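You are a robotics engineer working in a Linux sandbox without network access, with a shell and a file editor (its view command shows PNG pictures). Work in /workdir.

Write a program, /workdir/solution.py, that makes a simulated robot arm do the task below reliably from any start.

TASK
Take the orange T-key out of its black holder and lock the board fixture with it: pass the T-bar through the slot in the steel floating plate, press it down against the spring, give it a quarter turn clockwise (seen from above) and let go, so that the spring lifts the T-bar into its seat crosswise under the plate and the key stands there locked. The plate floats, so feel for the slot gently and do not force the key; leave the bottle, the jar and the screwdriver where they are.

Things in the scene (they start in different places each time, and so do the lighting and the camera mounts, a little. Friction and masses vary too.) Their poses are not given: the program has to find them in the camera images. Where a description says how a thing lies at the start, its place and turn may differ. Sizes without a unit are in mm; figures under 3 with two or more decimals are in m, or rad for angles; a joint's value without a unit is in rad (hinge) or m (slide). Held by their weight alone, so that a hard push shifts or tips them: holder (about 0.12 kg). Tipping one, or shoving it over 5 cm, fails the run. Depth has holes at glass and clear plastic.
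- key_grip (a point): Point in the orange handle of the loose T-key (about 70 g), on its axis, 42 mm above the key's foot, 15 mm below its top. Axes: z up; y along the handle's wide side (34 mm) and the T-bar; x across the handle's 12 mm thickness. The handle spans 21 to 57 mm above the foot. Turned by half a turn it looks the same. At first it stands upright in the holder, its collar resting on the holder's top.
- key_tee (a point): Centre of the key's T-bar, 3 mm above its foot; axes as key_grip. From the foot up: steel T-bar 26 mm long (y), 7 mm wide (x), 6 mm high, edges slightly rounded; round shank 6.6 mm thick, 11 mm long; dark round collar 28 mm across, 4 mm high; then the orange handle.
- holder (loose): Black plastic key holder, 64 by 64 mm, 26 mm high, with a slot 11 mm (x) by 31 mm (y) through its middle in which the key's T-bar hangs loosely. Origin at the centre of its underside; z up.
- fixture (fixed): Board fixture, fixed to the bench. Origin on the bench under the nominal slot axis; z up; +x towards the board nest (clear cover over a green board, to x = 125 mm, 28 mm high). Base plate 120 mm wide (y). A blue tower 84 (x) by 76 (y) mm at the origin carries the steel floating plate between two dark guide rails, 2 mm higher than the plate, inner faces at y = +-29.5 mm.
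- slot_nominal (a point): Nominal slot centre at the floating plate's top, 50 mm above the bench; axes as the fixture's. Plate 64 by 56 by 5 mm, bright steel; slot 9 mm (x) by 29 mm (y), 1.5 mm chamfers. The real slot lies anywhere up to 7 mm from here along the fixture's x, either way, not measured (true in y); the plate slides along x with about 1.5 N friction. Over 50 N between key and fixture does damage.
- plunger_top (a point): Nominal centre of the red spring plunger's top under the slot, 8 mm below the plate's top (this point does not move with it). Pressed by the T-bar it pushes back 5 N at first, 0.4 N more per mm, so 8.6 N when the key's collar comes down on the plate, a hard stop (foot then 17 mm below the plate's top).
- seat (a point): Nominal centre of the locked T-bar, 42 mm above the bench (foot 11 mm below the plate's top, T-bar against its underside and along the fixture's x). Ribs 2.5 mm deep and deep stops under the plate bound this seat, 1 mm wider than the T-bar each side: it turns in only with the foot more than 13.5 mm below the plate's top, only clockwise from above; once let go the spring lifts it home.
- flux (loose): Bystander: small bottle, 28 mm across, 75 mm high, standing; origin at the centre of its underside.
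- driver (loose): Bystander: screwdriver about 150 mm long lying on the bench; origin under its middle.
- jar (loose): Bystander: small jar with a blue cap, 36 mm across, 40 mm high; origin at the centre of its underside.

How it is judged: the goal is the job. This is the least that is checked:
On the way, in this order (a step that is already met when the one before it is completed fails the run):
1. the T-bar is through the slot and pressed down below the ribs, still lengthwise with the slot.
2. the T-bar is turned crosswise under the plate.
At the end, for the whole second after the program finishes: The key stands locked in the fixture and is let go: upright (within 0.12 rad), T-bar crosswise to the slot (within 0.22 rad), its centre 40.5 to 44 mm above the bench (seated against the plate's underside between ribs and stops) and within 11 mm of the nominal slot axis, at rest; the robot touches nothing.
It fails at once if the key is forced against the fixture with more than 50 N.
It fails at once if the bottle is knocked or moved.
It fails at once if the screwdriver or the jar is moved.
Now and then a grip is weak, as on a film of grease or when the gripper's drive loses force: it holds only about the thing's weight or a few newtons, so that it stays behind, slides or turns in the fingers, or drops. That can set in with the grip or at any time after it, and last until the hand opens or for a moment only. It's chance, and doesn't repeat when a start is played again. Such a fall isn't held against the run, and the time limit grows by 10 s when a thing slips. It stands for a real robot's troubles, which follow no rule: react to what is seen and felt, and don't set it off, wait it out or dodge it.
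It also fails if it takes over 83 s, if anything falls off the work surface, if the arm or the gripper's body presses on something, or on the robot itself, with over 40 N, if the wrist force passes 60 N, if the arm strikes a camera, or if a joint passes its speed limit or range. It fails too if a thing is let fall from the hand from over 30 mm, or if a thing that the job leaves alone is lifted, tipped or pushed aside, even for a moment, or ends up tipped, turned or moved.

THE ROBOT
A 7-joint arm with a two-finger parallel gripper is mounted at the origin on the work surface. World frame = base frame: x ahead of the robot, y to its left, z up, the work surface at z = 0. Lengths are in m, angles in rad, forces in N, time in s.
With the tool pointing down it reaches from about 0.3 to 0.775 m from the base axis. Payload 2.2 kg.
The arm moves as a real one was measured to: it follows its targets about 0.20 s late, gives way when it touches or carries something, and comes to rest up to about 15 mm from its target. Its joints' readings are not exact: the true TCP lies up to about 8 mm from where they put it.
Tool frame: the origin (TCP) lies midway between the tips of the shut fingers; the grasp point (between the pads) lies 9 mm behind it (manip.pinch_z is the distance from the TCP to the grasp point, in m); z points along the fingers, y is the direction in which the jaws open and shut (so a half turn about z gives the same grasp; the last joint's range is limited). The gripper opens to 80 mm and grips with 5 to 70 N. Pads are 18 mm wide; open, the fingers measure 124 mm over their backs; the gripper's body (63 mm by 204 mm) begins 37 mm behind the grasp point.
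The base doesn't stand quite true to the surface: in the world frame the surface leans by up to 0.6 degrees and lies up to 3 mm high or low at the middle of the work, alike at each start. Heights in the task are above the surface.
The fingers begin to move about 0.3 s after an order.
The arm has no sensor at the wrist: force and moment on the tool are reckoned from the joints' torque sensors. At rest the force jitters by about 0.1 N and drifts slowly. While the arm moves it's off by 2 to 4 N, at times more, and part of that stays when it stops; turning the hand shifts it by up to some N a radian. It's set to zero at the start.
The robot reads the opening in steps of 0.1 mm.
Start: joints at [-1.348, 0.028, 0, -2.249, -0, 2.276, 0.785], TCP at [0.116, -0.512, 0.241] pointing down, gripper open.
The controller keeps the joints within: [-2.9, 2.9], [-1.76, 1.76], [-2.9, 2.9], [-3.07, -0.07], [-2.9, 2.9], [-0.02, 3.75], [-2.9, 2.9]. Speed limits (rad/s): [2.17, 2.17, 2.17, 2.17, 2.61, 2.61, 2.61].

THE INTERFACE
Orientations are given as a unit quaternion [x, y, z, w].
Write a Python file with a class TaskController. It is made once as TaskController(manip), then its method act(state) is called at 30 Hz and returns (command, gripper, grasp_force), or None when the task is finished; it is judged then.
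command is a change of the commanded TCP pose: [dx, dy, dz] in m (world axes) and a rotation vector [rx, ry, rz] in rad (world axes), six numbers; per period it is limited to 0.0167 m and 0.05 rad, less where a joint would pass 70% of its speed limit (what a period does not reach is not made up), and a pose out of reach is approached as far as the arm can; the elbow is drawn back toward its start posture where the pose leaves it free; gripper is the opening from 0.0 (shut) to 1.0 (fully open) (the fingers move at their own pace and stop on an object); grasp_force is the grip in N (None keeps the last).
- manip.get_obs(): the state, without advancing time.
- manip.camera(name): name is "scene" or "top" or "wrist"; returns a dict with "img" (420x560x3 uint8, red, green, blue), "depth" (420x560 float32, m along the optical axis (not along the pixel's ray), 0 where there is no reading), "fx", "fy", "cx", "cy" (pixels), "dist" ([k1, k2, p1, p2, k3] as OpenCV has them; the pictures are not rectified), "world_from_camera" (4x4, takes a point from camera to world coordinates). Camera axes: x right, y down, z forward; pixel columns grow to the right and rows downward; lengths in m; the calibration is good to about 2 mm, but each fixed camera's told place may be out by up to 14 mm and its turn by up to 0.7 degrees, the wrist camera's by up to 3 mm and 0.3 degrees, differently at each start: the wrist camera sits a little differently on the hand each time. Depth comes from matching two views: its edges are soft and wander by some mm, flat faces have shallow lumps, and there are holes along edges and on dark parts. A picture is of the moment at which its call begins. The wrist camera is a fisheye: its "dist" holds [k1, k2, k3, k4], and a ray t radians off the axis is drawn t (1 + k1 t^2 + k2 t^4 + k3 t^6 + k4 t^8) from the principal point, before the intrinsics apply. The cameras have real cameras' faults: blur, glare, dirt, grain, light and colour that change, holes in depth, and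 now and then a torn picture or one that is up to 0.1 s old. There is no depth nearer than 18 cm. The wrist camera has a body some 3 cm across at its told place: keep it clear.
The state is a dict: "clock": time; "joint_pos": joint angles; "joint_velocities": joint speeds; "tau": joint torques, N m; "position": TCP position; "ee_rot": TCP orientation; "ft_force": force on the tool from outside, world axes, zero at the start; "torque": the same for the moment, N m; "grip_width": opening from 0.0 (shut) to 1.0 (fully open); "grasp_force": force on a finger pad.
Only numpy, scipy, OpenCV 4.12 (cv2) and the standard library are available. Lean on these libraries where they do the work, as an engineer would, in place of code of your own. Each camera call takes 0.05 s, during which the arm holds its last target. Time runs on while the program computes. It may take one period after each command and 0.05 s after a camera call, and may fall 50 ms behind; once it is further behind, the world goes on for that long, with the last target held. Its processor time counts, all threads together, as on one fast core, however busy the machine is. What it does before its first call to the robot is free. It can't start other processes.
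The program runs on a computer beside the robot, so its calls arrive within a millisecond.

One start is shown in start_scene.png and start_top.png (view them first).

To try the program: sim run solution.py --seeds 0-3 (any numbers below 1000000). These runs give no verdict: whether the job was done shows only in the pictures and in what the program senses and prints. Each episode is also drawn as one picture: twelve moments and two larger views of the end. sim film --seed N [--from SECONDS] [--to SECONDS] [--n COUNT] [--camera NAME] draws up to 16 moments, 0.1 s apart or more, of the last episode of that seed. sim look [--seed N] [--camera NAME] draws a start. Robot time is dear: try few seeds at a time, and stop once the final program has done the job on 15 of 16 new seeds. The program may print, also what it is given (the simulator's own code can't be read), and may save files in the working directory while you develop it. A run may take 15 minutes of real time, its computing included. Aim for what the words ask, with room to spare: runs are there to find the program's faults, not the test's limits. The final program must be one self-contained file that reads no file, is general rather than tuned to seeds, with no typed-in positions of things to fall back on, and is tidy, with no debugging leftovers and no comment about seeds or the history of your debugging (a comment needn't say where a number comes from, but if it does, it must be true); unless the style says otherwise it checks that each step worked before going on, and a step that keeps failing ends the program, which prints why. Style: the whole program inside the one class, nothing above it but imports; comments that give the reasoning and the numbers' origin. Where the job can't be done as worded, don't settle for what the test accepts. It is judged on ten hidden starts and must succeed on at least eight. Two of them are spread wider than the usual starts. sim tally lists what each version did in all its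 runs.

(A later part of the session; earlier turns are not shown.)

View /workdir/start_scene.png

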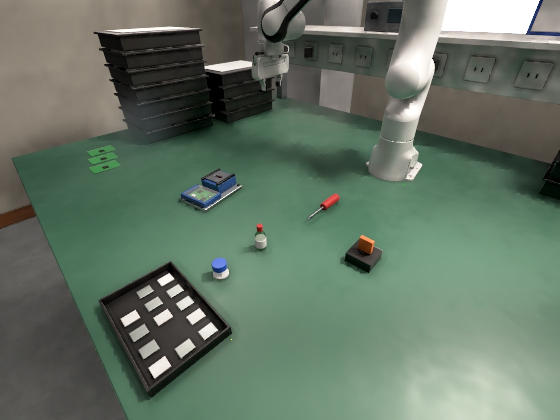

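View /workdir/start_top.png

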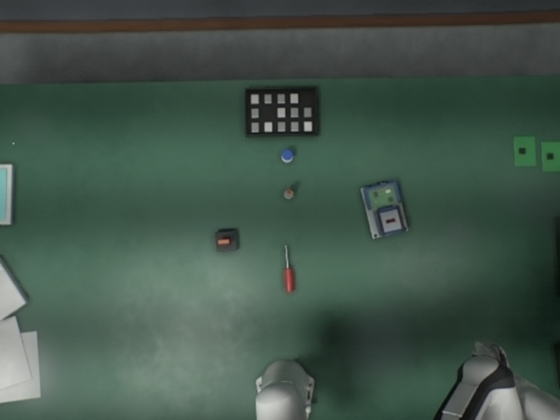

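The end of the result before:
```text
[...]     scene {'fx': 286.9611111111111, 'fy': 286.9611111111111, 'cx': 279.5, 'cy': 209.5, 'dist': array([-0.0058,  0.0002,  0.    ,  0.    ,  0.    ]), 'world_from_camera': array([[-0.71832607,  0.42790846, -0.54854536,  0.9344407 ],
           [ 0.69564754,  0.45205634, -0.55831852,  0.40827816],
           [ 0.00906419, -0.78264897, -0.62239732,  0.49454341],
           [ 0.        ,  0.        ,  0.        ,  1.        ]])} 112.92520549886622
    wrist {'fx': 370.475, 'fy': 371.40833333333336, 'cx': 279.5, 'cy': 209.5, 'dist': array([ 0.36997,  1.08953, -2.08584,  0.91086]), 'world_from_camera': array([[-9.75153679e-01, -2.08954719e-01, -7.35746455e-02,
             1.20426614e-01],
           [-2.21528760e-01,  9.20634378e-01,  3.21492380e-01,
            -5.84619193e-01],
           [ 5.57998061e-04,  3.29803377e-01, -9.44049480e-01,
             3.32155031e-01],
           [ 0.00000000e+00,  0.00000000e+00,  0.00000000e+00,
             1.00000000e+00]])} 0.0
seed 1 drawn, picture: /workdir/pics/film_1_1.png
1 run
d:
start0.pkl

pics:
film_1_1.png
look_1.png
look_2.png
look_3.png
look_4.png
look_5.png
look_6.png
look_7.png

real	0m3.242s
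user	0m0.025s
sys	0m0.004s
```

```bash
cd /workdir; python3 -c "
import pickle,numpy as np,cv2
d=pickle.load(open('d/start0.pkl','rb'))
for c in ('top','scene','wrist'): print(c,d[c]['img'].max(),(d[c]['depth']>0).mean(),d[c]['depth'].max())
"; sim look --seed 2 --camera wrist;  sim look --seed 3 --camera wrist; python3 -c "
import cv2
for i in (8,9): print(cv2.imread(f'/workdir/pics/look_{i}.png').max())"
```

View /workdir/pics/film_1_1.png

```text
top 255 0.9449617346938776 2.0896044
scene 255 0.931968537414966 3.700719
wrist 0 0.7905739795918367 0.433415
picture: /workdir/pics/look_8.png
picture: /workdir/pics/look_9.png
255
100
```

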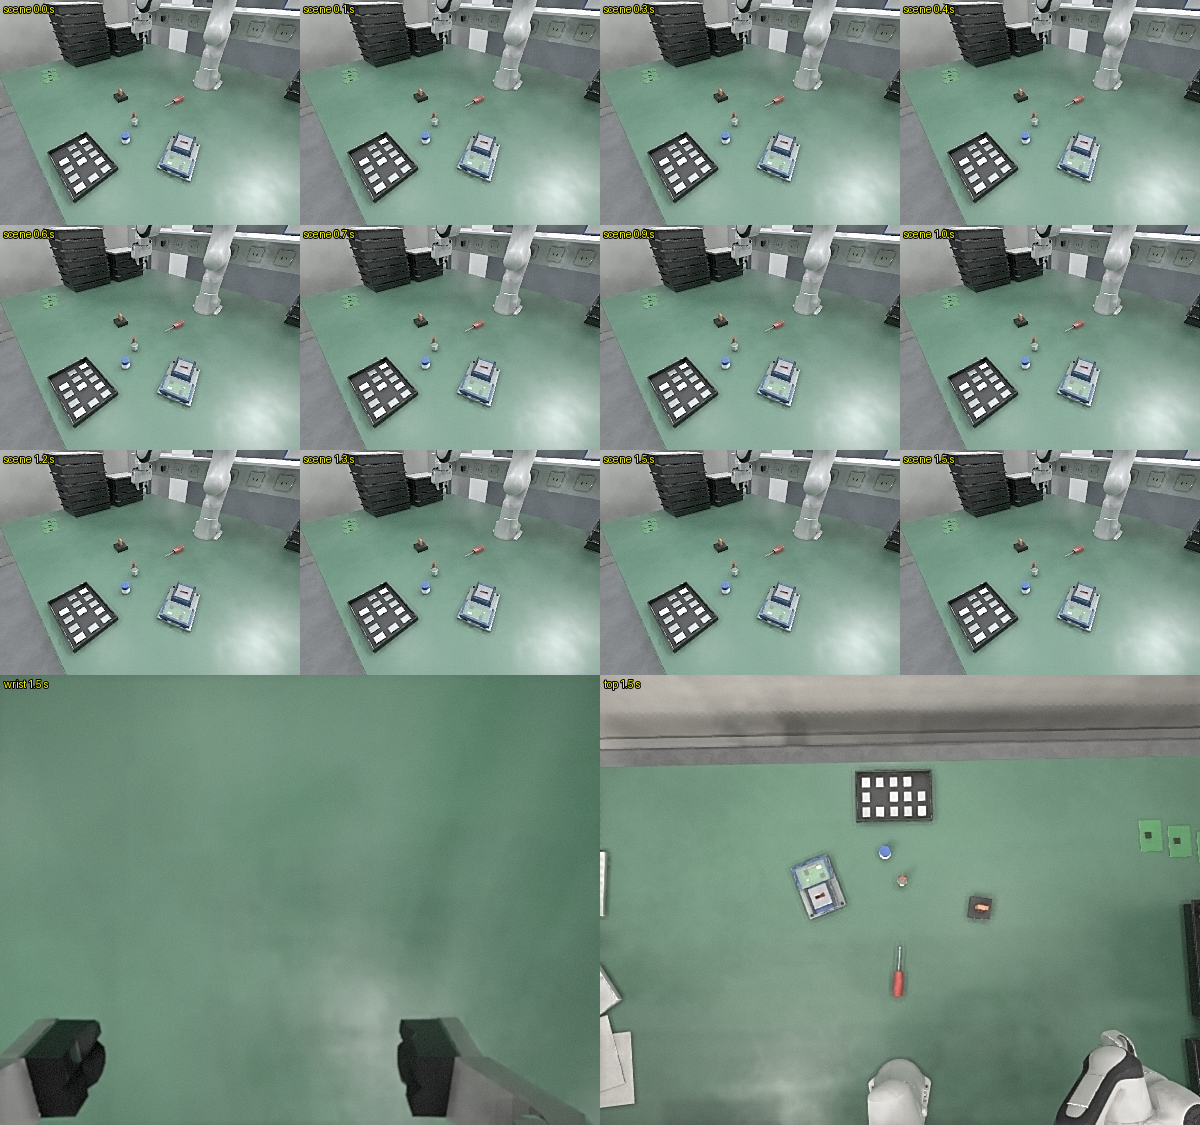

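```bash
cd /workdir; cat > u.py <<'E'
import pickle,numpy as np,cv2
def cloud(c):
    v,u=np.mgrid[:420,:560]
    K=np.array([[c['fx'],0,c['cx']],[0,c['fy'],c['cy']],[0,0,1]])
    p=cv2.undistortPoints(np.stack([u,v],-1).reshape(-1,1,2).astype('f4'),K,c['dist']).reshape(420,560,2)
    P=np.dstack([p,np.ones((420,560))])*c['depth'][...,None]
    T=c['world_from_camera'];return P@T[:3,:3].T+T[:3,3]
E
python3 -c "
from u import *
d=pickle.load(open('d/start0.pkl','rb'))
c=d['top'];P=cloud(c)
z=np.clip((P[...,2]+.02)/.1*255,0,255).astype('u1');z=cv2.applyColorMap(z,cv2.COLORMAP_JET);z[c['depth']==0]=0
cr=lambda a:cv2.resize(a[130:320,150:410],None,fx=4,fy=4,interpolation=cv2.INTER_NEAREST)
cv2.imwrite('m.png',np.vstack([cr(c['img'][...,::-1]),cr(z)]))
"
```

View /workdir/m.png

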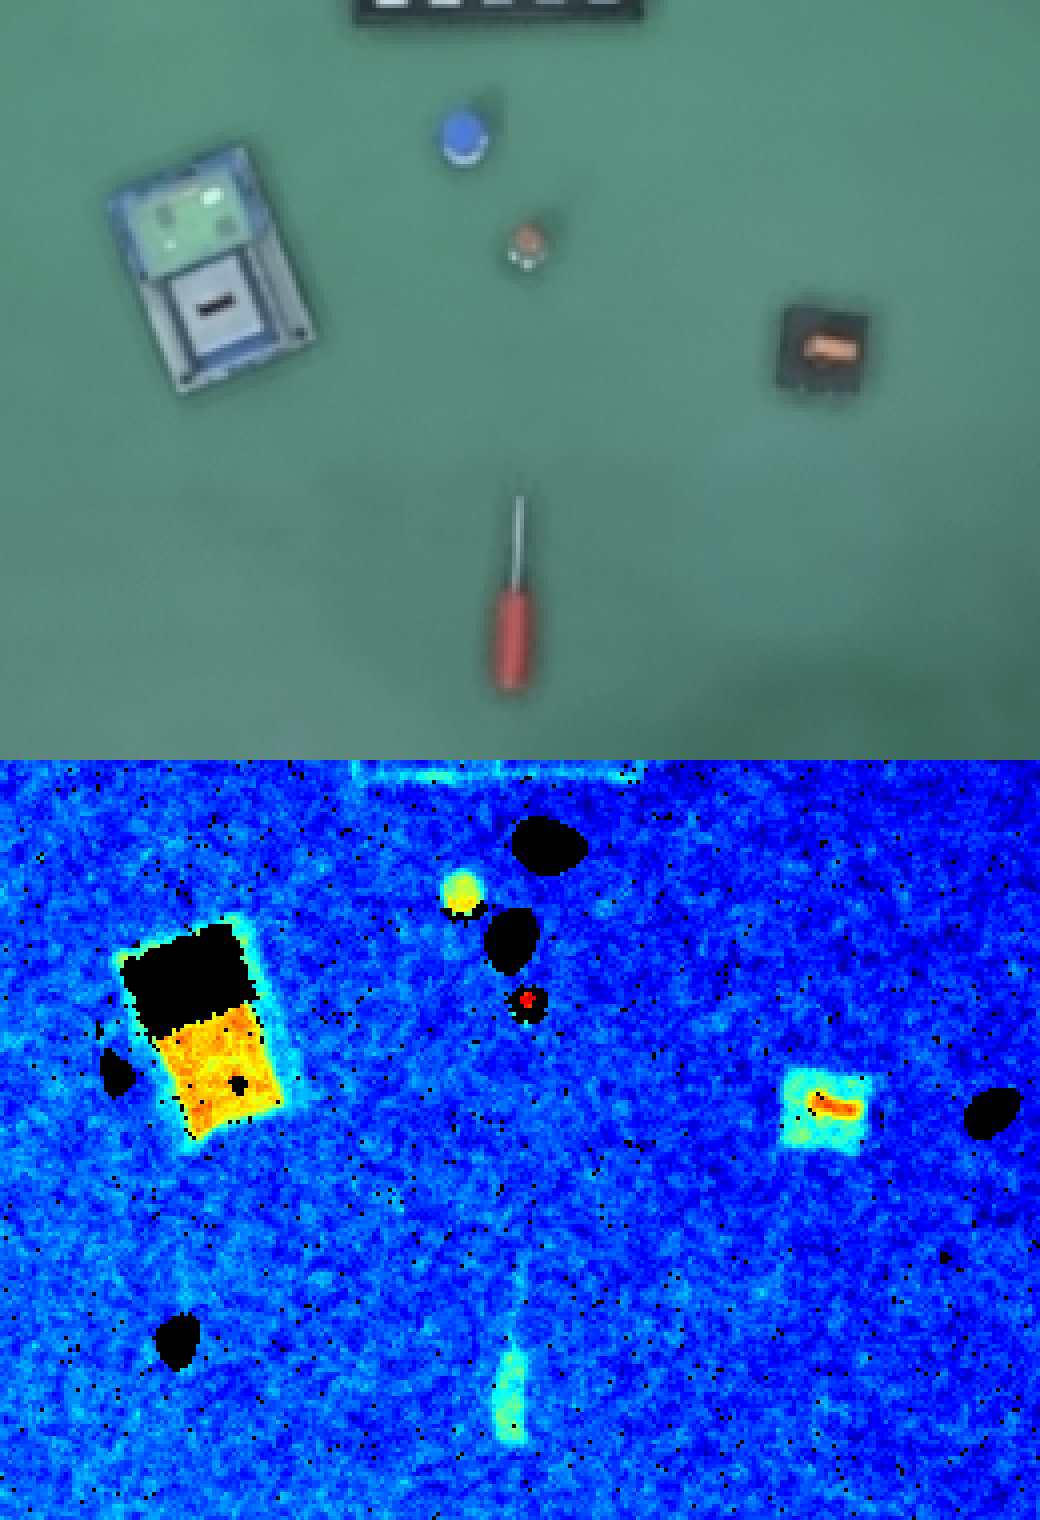

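```bash
cd /workdir; cat > p1.py <<'E'
import numpy as np, pickle, os, cv2
from scipy.spatial.transform import Rotation as Rot
from scipy import ndimage as ndi
def cloud(c):
    v,u=np.mgrid[:420,:560]
    K=np.array([[c['fx'],0,c['cx']],[0,c['fy'],c['cy']],[0,0,1]])
    p=cv2.undistortPoints(np.stack([u,v],-1).reshape(-1,1,2).astype('f4'),K,c['dist']).reshape(420,560,2)
    P=np.dstack([p,np.ones((420,560))])*c['depth'][...,None]
    T=c['world_from_camera'];return P@T[:3,:3].T+T[:3,3]
def down(y): return Rot.from_euler('z',y)*Rot.from_euler('x',np.pi)
class TaskController:
    def __init__(s, manip):
        s.m=manip; s.g=s.run(); s.log=[]; s.pics=[]; s.w=1.0; s.f=40
    def act(s, st):
        s.st=st
        try: c=next(s.g)
        except StopIteration:
            k=len([f for f in os.listdir('d') if f.startswith('p1_')])
            pickle.dump((s.log,s.pics),open(f'd/p1_{k}.pkl','wb')); return None
        s.log.append((st,s.p.copy(),s.R.as_quat()))
        return c,s.w,s.f
    def step(s,p,R):
        c=np.r_[p-s.p,(R*s.R.inv()).as_rotvec()]; s.p=p.copy(); s.R=R; return c
    def move(s,p,y,T):
        p0=s.p.copy(); y0=s.y; n=int(T*30)
        for i in range(1,n+1):
            a=i/n; a=a*a*(3-2*a); s.y=y0+a*(y-y0)
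            yield s.step(p0+a*(np.array(p)-p0),down(s.y))
    def wait(s,T):
        for i in range(int(T*30)): yield np.zeros(6)
    def go(s,p,y,T,n=2):
        yield from s.move(p,y,T); yield from s.wait(.6)
        for i in range(n):
            e=np.array(p)-s.st['position']
            yield from s.move(s.p+e,y,.2); yield from s.wait(.5)
        print('err',np.round((np.array(p)-s.st['position'])*1e3,1),'cmd',np.round((s.p-p)*1e3,1),np.round((Rot.from_quat(s.st['ee_rot'])*down(y).inv()).as_rotvec(),4),s.st['ft_force'].round(1))
    def snap(s,tag,c='wrist'):
        d=s.m.camera(c); s.pics.append((tag,d,s.st)); return d
    def run(s):
        s.p=s.st['position'].copy(); s.R=Rot.from_quat(s.st['ee_rot']); s.y=s.R.as_euler('xyz')[2]
        for i in range(5): s.snap('start'); yield from s.wait(.1)
        c=s.snap('top','top'); P=cloud(c); ok=(c['depth']>0)&(P[...,0]>.25)&(P[...,0]<.75)&(abs(P[...,1])<.4)
        z0=np.median(P[ok][:,2]); h=P[...,2]-z0
        L,n=ndi.label(ndi.binary_opening(ok&(h>.036)&(h<.07),iterations=3)); k=np.argmax(np.bincount(L.ravel())[1:])+1
        (fx,fy),_,a=cv2.minAreaRect(P[L==k][:,:2].astype('f4')); fa=np.radians((a+45)%90-45)
        hsv=cv2.cvtColor(c['img'],cv2.COLOR_RGB2HSV)
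        m=ok&(hsv[...,0]>4)&(hsv[...,0]<25)&(hsv[...,1]>70)&(h>.03)
        L,n=ndi.label(m); k=np.argmax(np.bincount(L.ravel())[1:])+1
        Q=P[L==k][:,:2]; kc=Q.mean(0); v=np.linalg.svd(Q-kc)[2][0]; ka=np.arctan2(v[1],v[0])%np.pi
        print(z0,fx,fy,fa,kc,ka)
        s.w=.5
        yield from s.go([*kc,.2],ka,3.5); s.snap('k200')
        for z in (.13,.09): yield from s.go([*kc,z],ka,1); s.snap(f'k{z}')
        yield from s.move([*kc,.2],ka,1)
        yield from s.go([fx,fy,.2],fa+np.pi/2,2); s.snap('f200')
        for z in (.13,.09): yield from s.go([fx,fy,z],fa+np.pi/2,1); s.snap(f'f{z}')
        # slow ramps
        for d in ([.006,0,0],[-.012,0,0],[.006,.006,0],[0,-.012,0],[0,.006,.006],[0,0,-.006]):
            yield from s.move(s.p+d,s.y,1.5); yield from s.wait(.4)
        yield from s.move(s.p,s.y-np.pi/2,2.5); yield from s.wait(1); s.snap('turned')
        s.w=0; yield from s.wait(1.5); s.snap('shut')
E
time sim run p1.py --seeds 1-2
cat > show.py <<'E'
import pickle,sys,cv2,numpy as np
log,pics=pickle.load(open(sys.argv[1],'rb'))
ims=[]
for t,d,st in pics:
    if t in('start','top'): print(t,st['clock'],d['img'].mean()); continue
    im=d['img'][...,::-1].copy(); cv2.putText(im,t,(5,20),0,.6,(0,255,255)); ims.append(im)
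while len(ims)%3: ims.append(ims[0]*0)
cv2.imwrite('m.png',np.vstack([np.hstack(ims[i:i+3]) for i in range(0,len(ims),3)]))
E
python3 show.py d/p1_0.pkl; python3 -c "import matplotlib"
```

View /workdir/m.png

```text
seed 1: ran (41.4 s)
  peaks (forces smoothed over 0.04 s; joint_speed as a share of its limit): {'wrist_N': 1.03, 'joint_speed': 0.33}
  printed:
    -0.001754464435113734 0.5511192679405212 0.24419686198234558 0.36506758696666153 [ 0.51138946 -0.23911074] 1.528282514102026
    err [-0.   1.   0.7] cmd [ 2.8 -1.6  1.6] [-0.013  -0.0053 -0.0102] [-6.9 11.3  0.6]
    err [ 1.  -0.5  1.1] cmd [ 2.2 -0.5  1.7] [-0.0013  0.0168 -0.0084] [-5.8  9.5  2.1]
    err [ 1.2 -0.5 -0.2] cmd [ 2.6 -1.  -0.4] [ 0.0002  0.0148 -0.0081] [-3.4  9.6  1.4]
    err [-0.1  0.2  0.2] cmd [2.5 3.1 1.5] [-0.0039 -0.0137  0.0025] [-8.7  8.4 -0. ]
    err [1.2 0.6 1.2] cmd [1.9 2.2 2. ] [-0.0129  0.0095 -0.0092] [-6.2  6.7  0.2]
    err [ 1.4  0.7 -0.1] cmd [ 2.4  2.2 -0.3] [-0.0108  0.0094 -0.0089] [-6.1  8.9  1.8]
seed 2: ran (41.4 s)
  peaks (forces smoothed over 0.04 s; joint_speed as a share of its limit): {'wrist_N': 1.1, 'joint_speed': 0.43}
  printed:
    0.012915277596581953 0.583638608455658 -0.1854144185781479 -0.3389108176882303 [0.46570674 0.32111573] 1.4568391231527023
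    err [-1.1 -1.   2.1] cmd [0.6 2.6 3.7] [-0.0029 -0.0136 -0.0096] [-1.4  1.8  2.4]
    err [0.6 0.5 1. ] cmd [2.  3.1 2.5] [-0.014   0.0043 -0.0088] [-3.8  1.7 -0.2]
    err [ 1.2  0.9 -0.2] cmd [ 1.9  2.7 -0.5] [-0.0127  0.0059 -0.0085] [-2.7 -0.3 -0.5]
    err [0.1 0.  0.2] cmd [ 2.5 -3.   1.5] [ 0.0086 -0.0139 -0.0028] [-3.1  2.9 -0.1]
    err [ 1.1 -0.5  1.3] cmd [ 1.7 -1.8  2.2] [0.0154 0.0096 0.0083] [-2.9  3.2  0.1]
    err [ 1.4 -0.5 -0. ] cmd [ 2.4 -1.8 -0.1] [0.0138 0.0093 0.008 ] [-2.6  1.1  0.4]
seed 1 drawn, picture: /workdir/pics/film_3_1.png
seed 2 drawn, picture: /workdir/pics/film_3_2.png
2 run
start 0.0 89.13640873015873
start 0.15 89.1333064058957
start 0.3 89.12529053287982
start 0.45 89.1359481292517
start 0.6 89.12426020408164
top 0.75 89.0090447845805

real	0m24.916s
user	0m0.032s
sys	0m0.000s
Traceback (most recent call last):
  File "<string>", line 1, in <module>
    import matplotlib
ModuleNotFoundError: No module named 'matplotlib'
```

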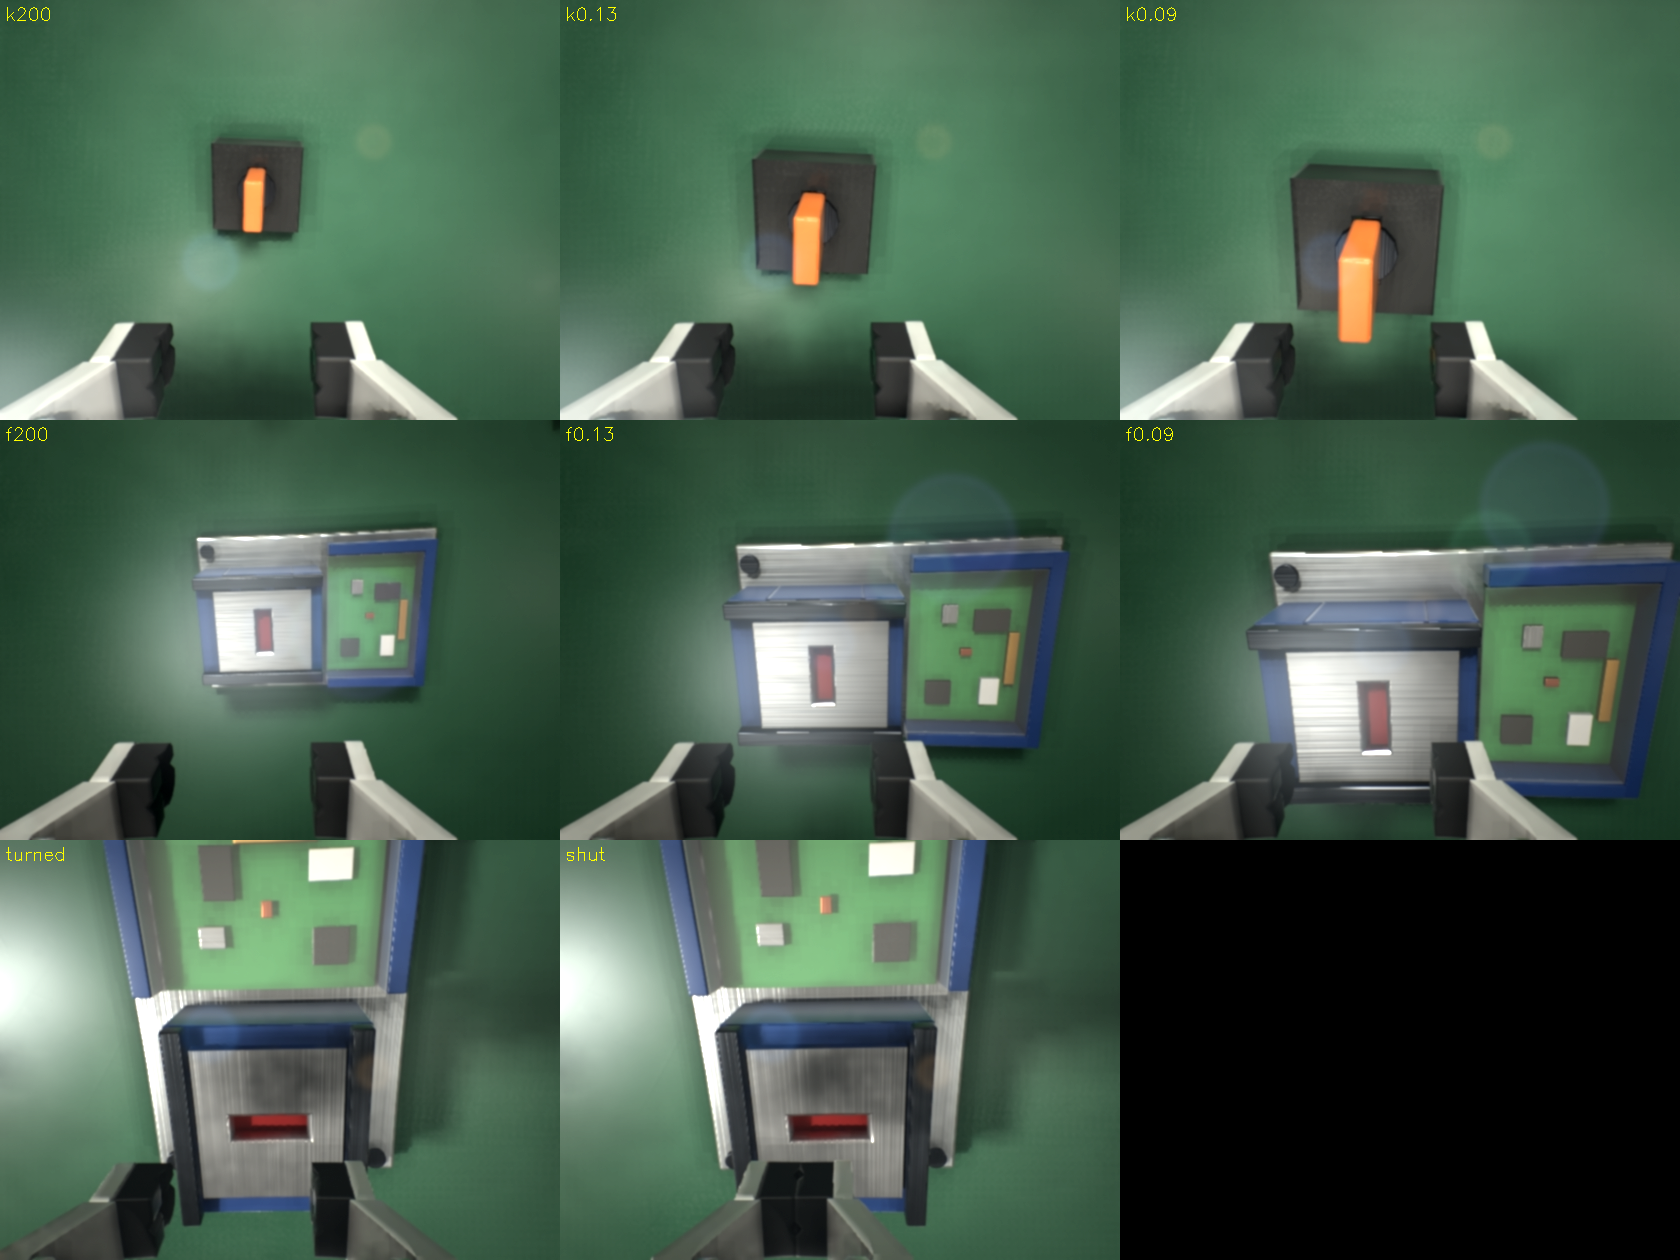

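```bash
cd /workdir; cat > plot.py <<'E'
import numpy as np,cv2
def plot(t,panels,fn='m.png',W=1600,H=230):
    out=[]
    cols=[(0,0,220),(0,150,0),(220,0,0),(120,120,255),(100,220,100),(255,160,100),(0,0,0)]
    for name,Y in panels:
        Y=np.array(Y).reshape(len(t),-1); im=np.full((H,W,3),255,'u1'); lo,hi=np.nanmin(Y),np.nanmax(Y)+1e-9
        X=lambda a:60+(a-t[0])/(t[-1]-t[0])*(W-70); Yp=lambda a:H-15-(a-lo)/(hi-lo)*(H-30)
        for g in np.linspace(lo,hi,7): cv2.line(im,(60,int(Yp(g))),(W,int(Yp(g))),(225,)*3); cv2.putText(im,'%.2f'%g,(0,int(Yp(g))),0,.4,0)
        for g in np.arange(np.ceil(t[0]),t[-1]): cv2.line(im,(int(X(g)),0),(int(X(g)),H),(225,)*3); cv2.putText(im,'%d'%g,(int(X(g)),H-2),0,.4,0)
        for k in range(Y.shape[1]): cv2.polylines(im,[np.c_[X(t),Yp(Y[:,k])].astype('i4')],False,cols[k%7],1,cv2.LINE_AA)
        cv2.putText(im,name,(70,14),0,.5,0); out.append(im)
    cv2.imwrite(fn,np.vstack(out))
E
python3 -c "
import pickle
from plot import *
from scipy.spatial.transform import Rotation as R
log,_=pickle.load(open('d/p1_0.pkl','rb'))
t=np.array([l[0]['clock'] for l in log]);P=np.array([l[0]['position'] for l in log]);C=np.array([l[1] for l in log]);F=np.array([l[0]['ft_force'] for l in log]);M=np.array([l[0]['torque'] for l in log])
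E=(R.from_quat([l[0]['ee_rot'] for l in log])*R.from_quat([l[2] for l in log]).inv()).as_rotvec()
m=t>20;c=C[m][60]
plot(t[m],[('pos',np.c_[P[m]-c,C[m]-c].clip(-.01,.01)*1e3),('rot',np.degrees(E[m]).clip(-2,2)),('F',F[m]),('M',M[m])],'a.png',H=260)
plot(t,[('F',F),('M',M)],'b.png')
cv2.imwrite('m.png',np.vstack([cv2.imread('a.png'),cv2.imread('b.png')]))
"
```

View /workdir/m.png

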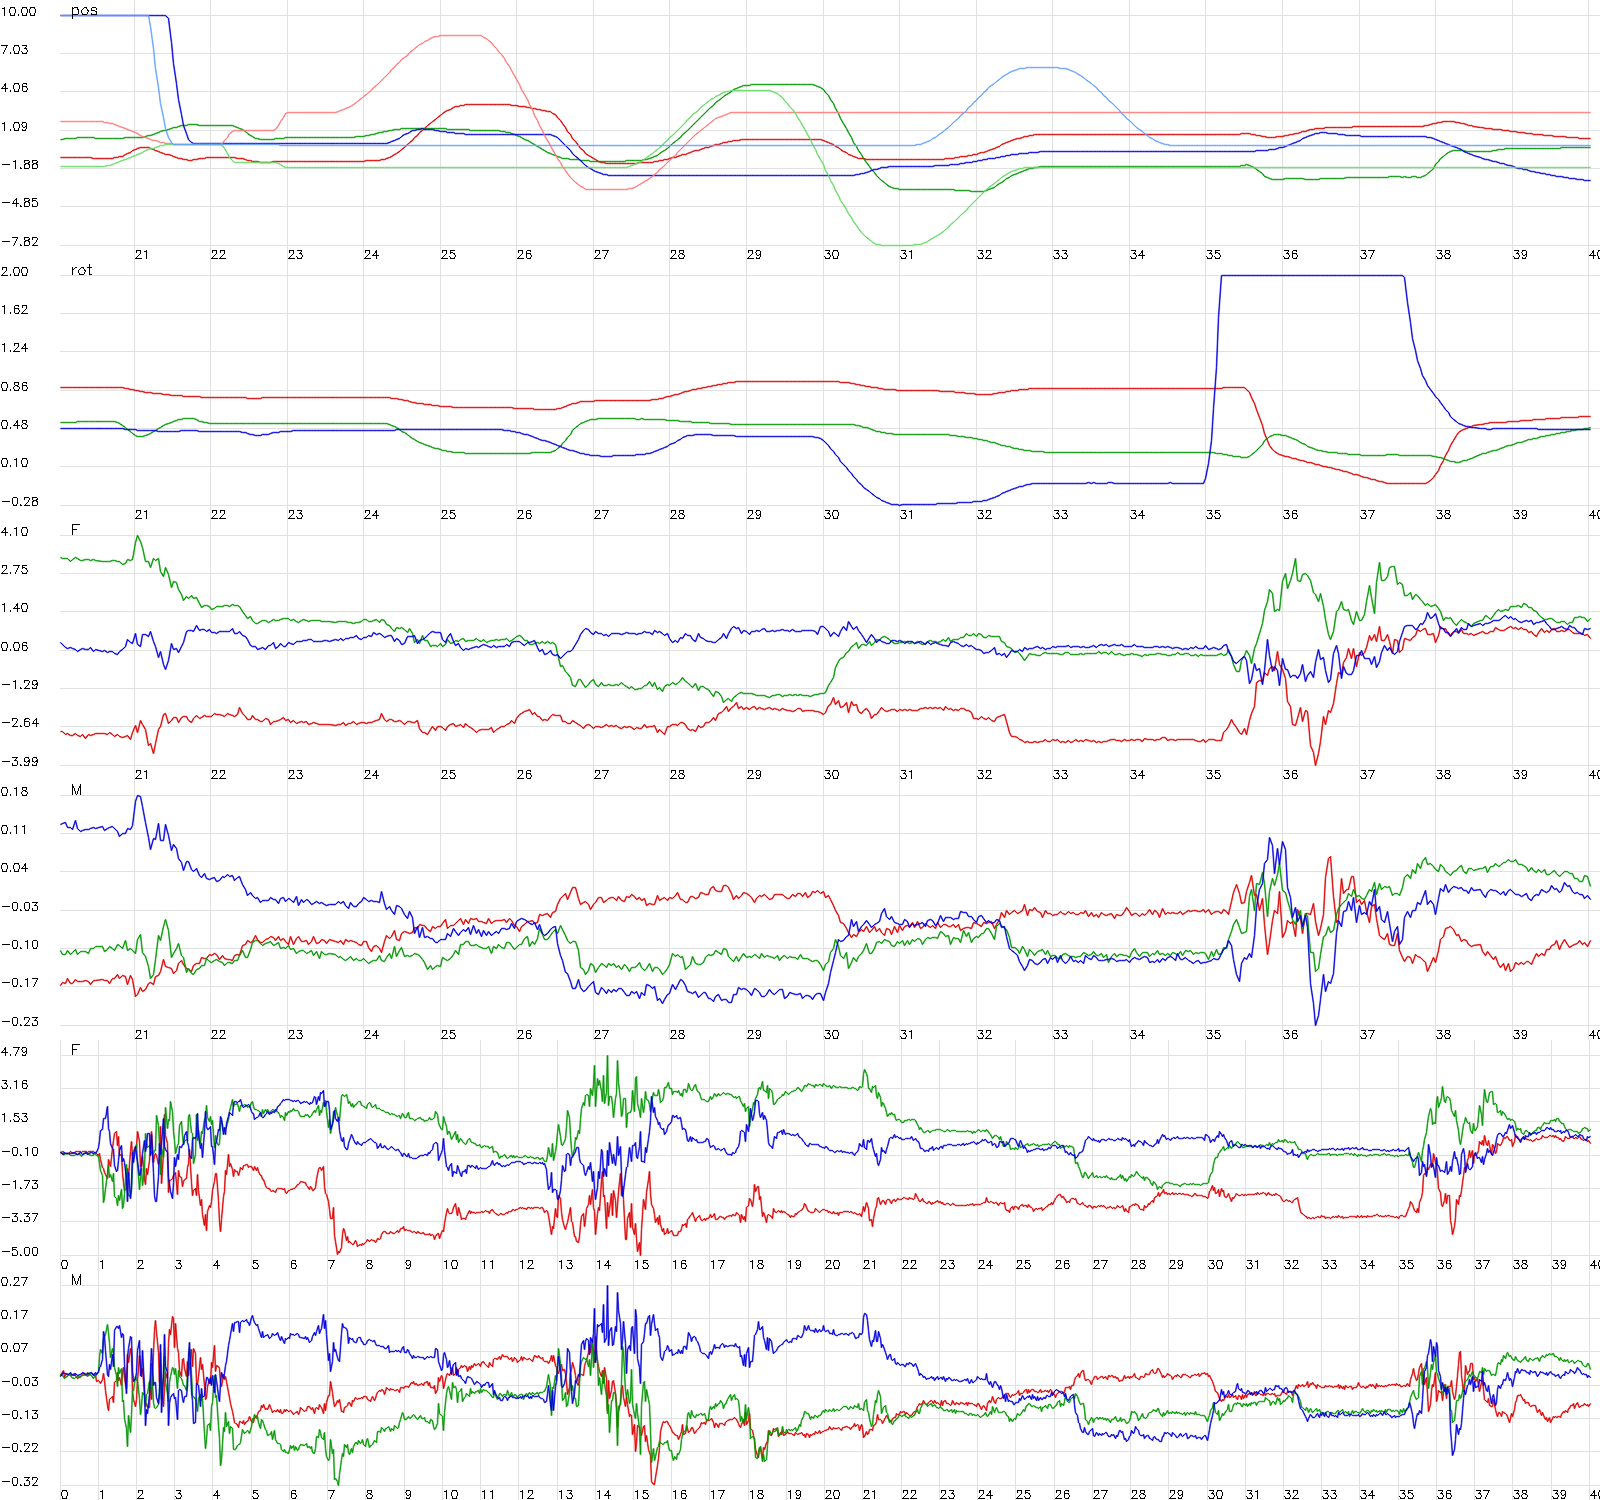

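```bash
cd /workdir; cat >> u.py <<'E'
from scipy.spatial.transform import Rotation as Rot
DH=[(0,.333,0),(0,0,-1),(0,.316,1),(.0825,0,1),(-.0825,.384,-1),(0,0,1),(.088,0,1)]
def fk(q):
    T=np.eye(4);ax=[];o=[]
    for (a,d,s),t in zip(DH,q):
        ca,sa=(1,0) if s==0 else (0,s);c,n=np.cos(t),np.sin(t)
        T=T@np.array([[c,-n,0,a],[n*ca,c*ca,-sa,-d*sa],[n*sa,c*sa,ca,d*ca],[0,0,0,1]]);ax.append(T[:3,2]);o.append(T[:3,3])
    return T,np.array(ax),np.array(o)
def jac(q,p):
    T,ax,o=fk(q);return np.vstack([np.cross(ax,p-o).T,ax.T])
E
python3 -c "
from u import *
from plot import *
log,_=pickle.load(open('d/p1_0.pkl','rb'))
for i in (0,300,700):
  st=log[i][0];T,_,_=fk(st['joint_pos']);print(T[:3,:3].T@(st['position']-T[:3,3]),st['joint_pos'])
t=np.array([l[0]['clock'] for l in log]);Q=np.array([l[0]['joint_pos'] for l in log]);V=np.array([l[0]['joint_velocities'] for l in log])
E=[]
for st,p,r in log:
  e=np.r_[p-st['position'],(Rot.from_quat(r)*Rot.from_quat(st['ee_rot']).inv()).as_rotvec()]
  E.append(np.linalg.pinv(jac(st['joint_pos'],st['position']))@e)
E=np.array(E)*1e3
m=t>3
plot(t[m],[(f'j{j+1}',np.c_[E[m,j].clip(-25,25),(V[m,j]*1e3).clip(-25,25)]) for j in range(7)],H=210)
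k=(t>17.5)&(t<19)
for l in [l for l,a in zip(log,k) if a]: print(round(l[0]['clock'],2),round(l[1][2]*1e3,1),round(l[0]['position'][2]*1e3,1))
"
```

View /workdir/m.png

```text
[-3.21009513e-16 -3.65493023e-16  2.19200000e-01] [-1.34809705e+00  2.91512669e-02  1.01761125e-04 -2.24863976e+00
 -1.55284049e-06  2.27619528e+00  7.85400499e-01]
[ 1.20348720e-16 -5.18167832e-16  2.19200000e-01] [ 0.54113031  0.40304439  0.06013937 -2.15911659 -0.05574617  2.54804959
 -0.01992812]
[ 2.19014028e-16 -3.08221222e-16  2.19200000e-01] [-0.2896404   0.51835191 -0.01993114 -1.97503939  0.03277647  2.47999695
 -0.78749072]
17.53 200.6 199.8
17.57 199.5 199.7
17.6 198.0 199.7
17.63 196.2 199.7
17.67 194.0 199.6
17.7 191.6 199.5
17.73 188.9 199.1
17.77 186.0 198.6
17.8 182.9 197.8
17.83 179.7 196.7
17.87 176.3 195.3
17.9 172.8 193.6
17.93 169.3 191.6
17.97 165.7 189.3
18.0 162.2 186.8
18.03 158.6 184.0
18.07 155.2 180.9
18.1 151.8 177.7
18.13 148.5 174.2
18.17 145.4 170.6
18.2 142.5 166.9
18.23 139.9 163.1
18.27 137.4 159.3
18.3 135.3 155.5
18.33 133.5 151.9
18.37 132.0 148.4
18.4 130.9 145.1
18.43 130.2 142.1
18.47 130.0 139.3
18.5 130.0 136.8
18.53 130.0 134.7
18.57 130.0 132.8
18.6 130.0 131.4
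18.63 130.0 130.3
18.67 130.0 129.6
18.7 130.0 129.2
18.73 130.0 129.0
18.77 130.0 129.0
18.8 130.0 129.0
18.83 130.0 129.0
18.87 130.0 129.0
18.9 130.0 129.0
18.93 130.0 129.0
18.97 130.0 129.0
```

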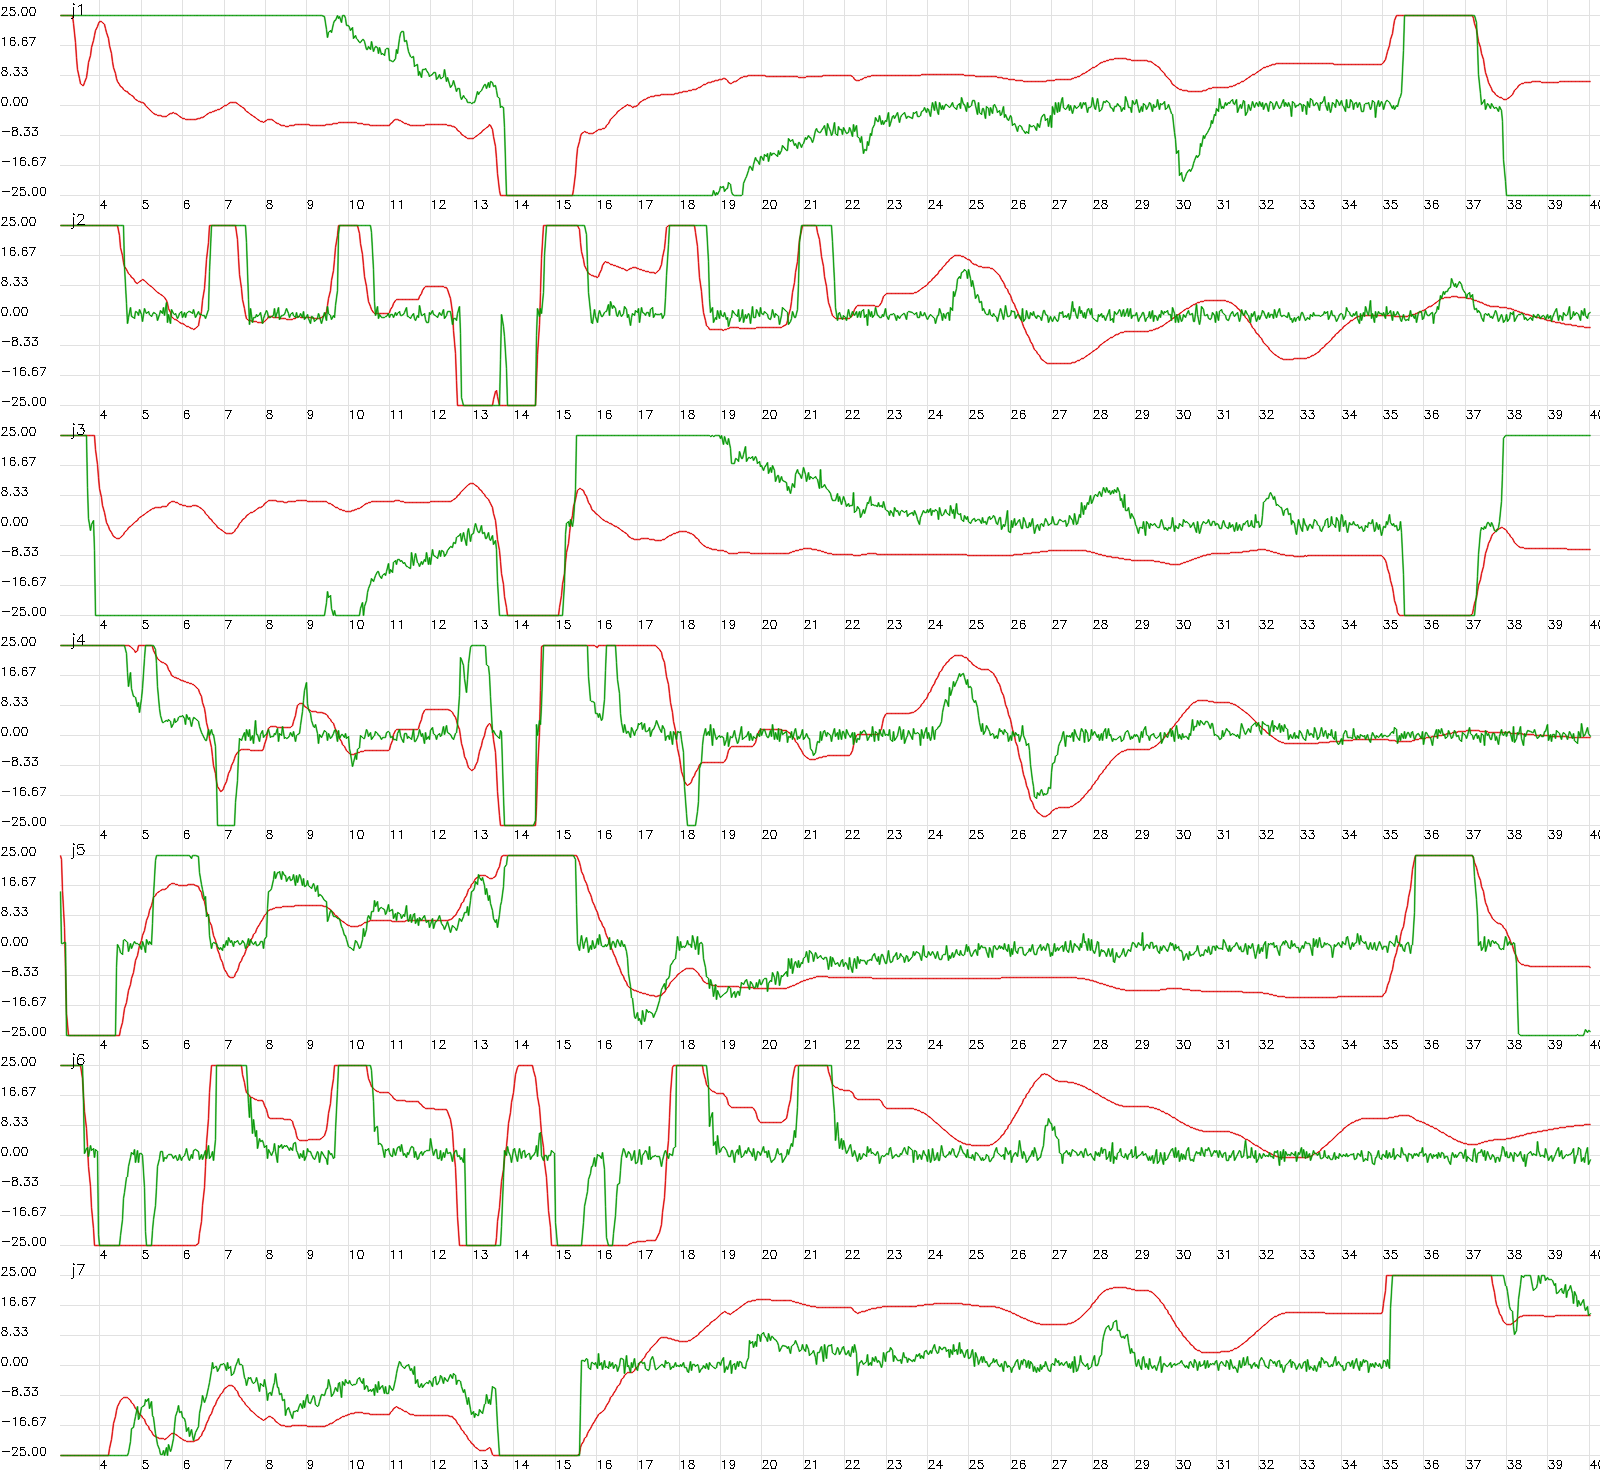

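```bash
cd /workdir; cat > v1.py <<'E'
from u import *
from scipy.optimize import least_squares
import itertools,time
def Kof(c): return np.array([[c['fx'],0,c['cx']],[0,c['fy'],c['cy']],[0,0,1]])
def unfish(c,uv):
    d=(uv-[c['cx'],c['cy']])/[c['fx'],c['fy']]; r=np.linalg.norm(d,axis=-1,keepdims=True)+1e-12
    t=np.linspace(0,.85,400);k=c['dist'];rd=t*(1+k[0]*t**2+k[1]*t**4+k[2]*t**6+k[3]*t**8)
    return d/r*np.tan(np.interp(r,rd,t))
def proj(c,P):
    T=c['world_from_camera'];Q=(P-T[:3,3])@T[:3,:3]
    return cv2.fisheye.projectPoints(Q.reshape(-1,1,3),np.zeros(3),np.zeros(3),Kof(c),np.array(c['dist']))[0].reshape(P.shape[:-1]+(2,))
if __name__=='__main__':
  for f in (0,1):
    log,pics=pickle.load(open(f'd/p1_{f}.pkl','rb'))
    for tag,c,st in pics:
        if tag in('k200','f200','k0.13'):
            v,u=np.mgrid[:420,:560];n=unfish(c,np.dstack([u,v]));T=c['world_from_camera']
            P=(np.dstack([n,np.ones((420,560))])*c['depth'][...,None])@T[:3,:3].T+T[:3,3]
            ok=(c['depth']>0)&(P[...,2]<.012);Q=P[ok];p=st['position']
            print(tag,np.linalg.lstsq(np.c_[Q[:,:2]-p[:2],np.ones(len(Q))],Q[:,2],rcond=None)[0].round(4), np.percentile(P[c['depth']>0][:,2],[50,90,95,99.7]).round(4))
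            R=Rot.from_quat(st['ee_rot']).as_matrix();print(R.T@(T[:3,3]-p))
            z=cv2.applyColorMap(np.clip((P[...,2]+.01)/.09*255,0,255).astype('u1'),cv2.COLORMAP_JET);z[c['depth']==0]=0
            cv2.imwrite(f'z{f}{tag}.png',z)
    ims=[cv2.resize(c['img'][150:360,160:340,::-1],None,fx=3,fy=3,interpolation=cv2.INTER_CUBIC) for t,c,s in pics if t in('k0.09','f0.09')]
    cv2.imwrite(f'c{f}.png',np.hstack(ims))
  a=np.vstack([np.hstack([cv2.imread('z0k200.png'),cv2.imread('z0f200.png')])[:,:1080],cv2.imread('c0.png'),cv2.imread('c1.png')]);cv2.imwrite('m.png',a)
E
python3 v1.py
```

View /workdir/m.png

```text
k200 [0.0202 0.0034 0.005 ] [0.0056 0.009  0.0099 0.0704]
[ 0.07176512  0.01166728 -0.09189069]
k0.13 [0.0193 0.0044 0.0051] [0.0057 0.0084 0.0297 0.0362]
[ 0.0717576   0.0117199  -0.09184879]
f200 [ 0.0158 -0.0168  0.0055] [0.0067 0.0184 0.0533 0.0583]
[ 0.07175678  0.01172133 -0.09184865]
k200 [ 0.0108 -0.0178  0.0072] [0.0078 0.0121 0.0138 0.0731]
[ 0.07182783  0.01175592 -0.09193021]
k0.13 [ 0.0116 -0.0166  0.0071] [0.0072 0.0108 0.032  0.0411]
[ 0.07176151  0.01172757 -0.09185494]
f200 [ 0.018  -0.0019  0.0066] [0.0074 0.02   0.0533 0.0593]
[ 0.07175344  0.0117259  -0.09184994]
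```

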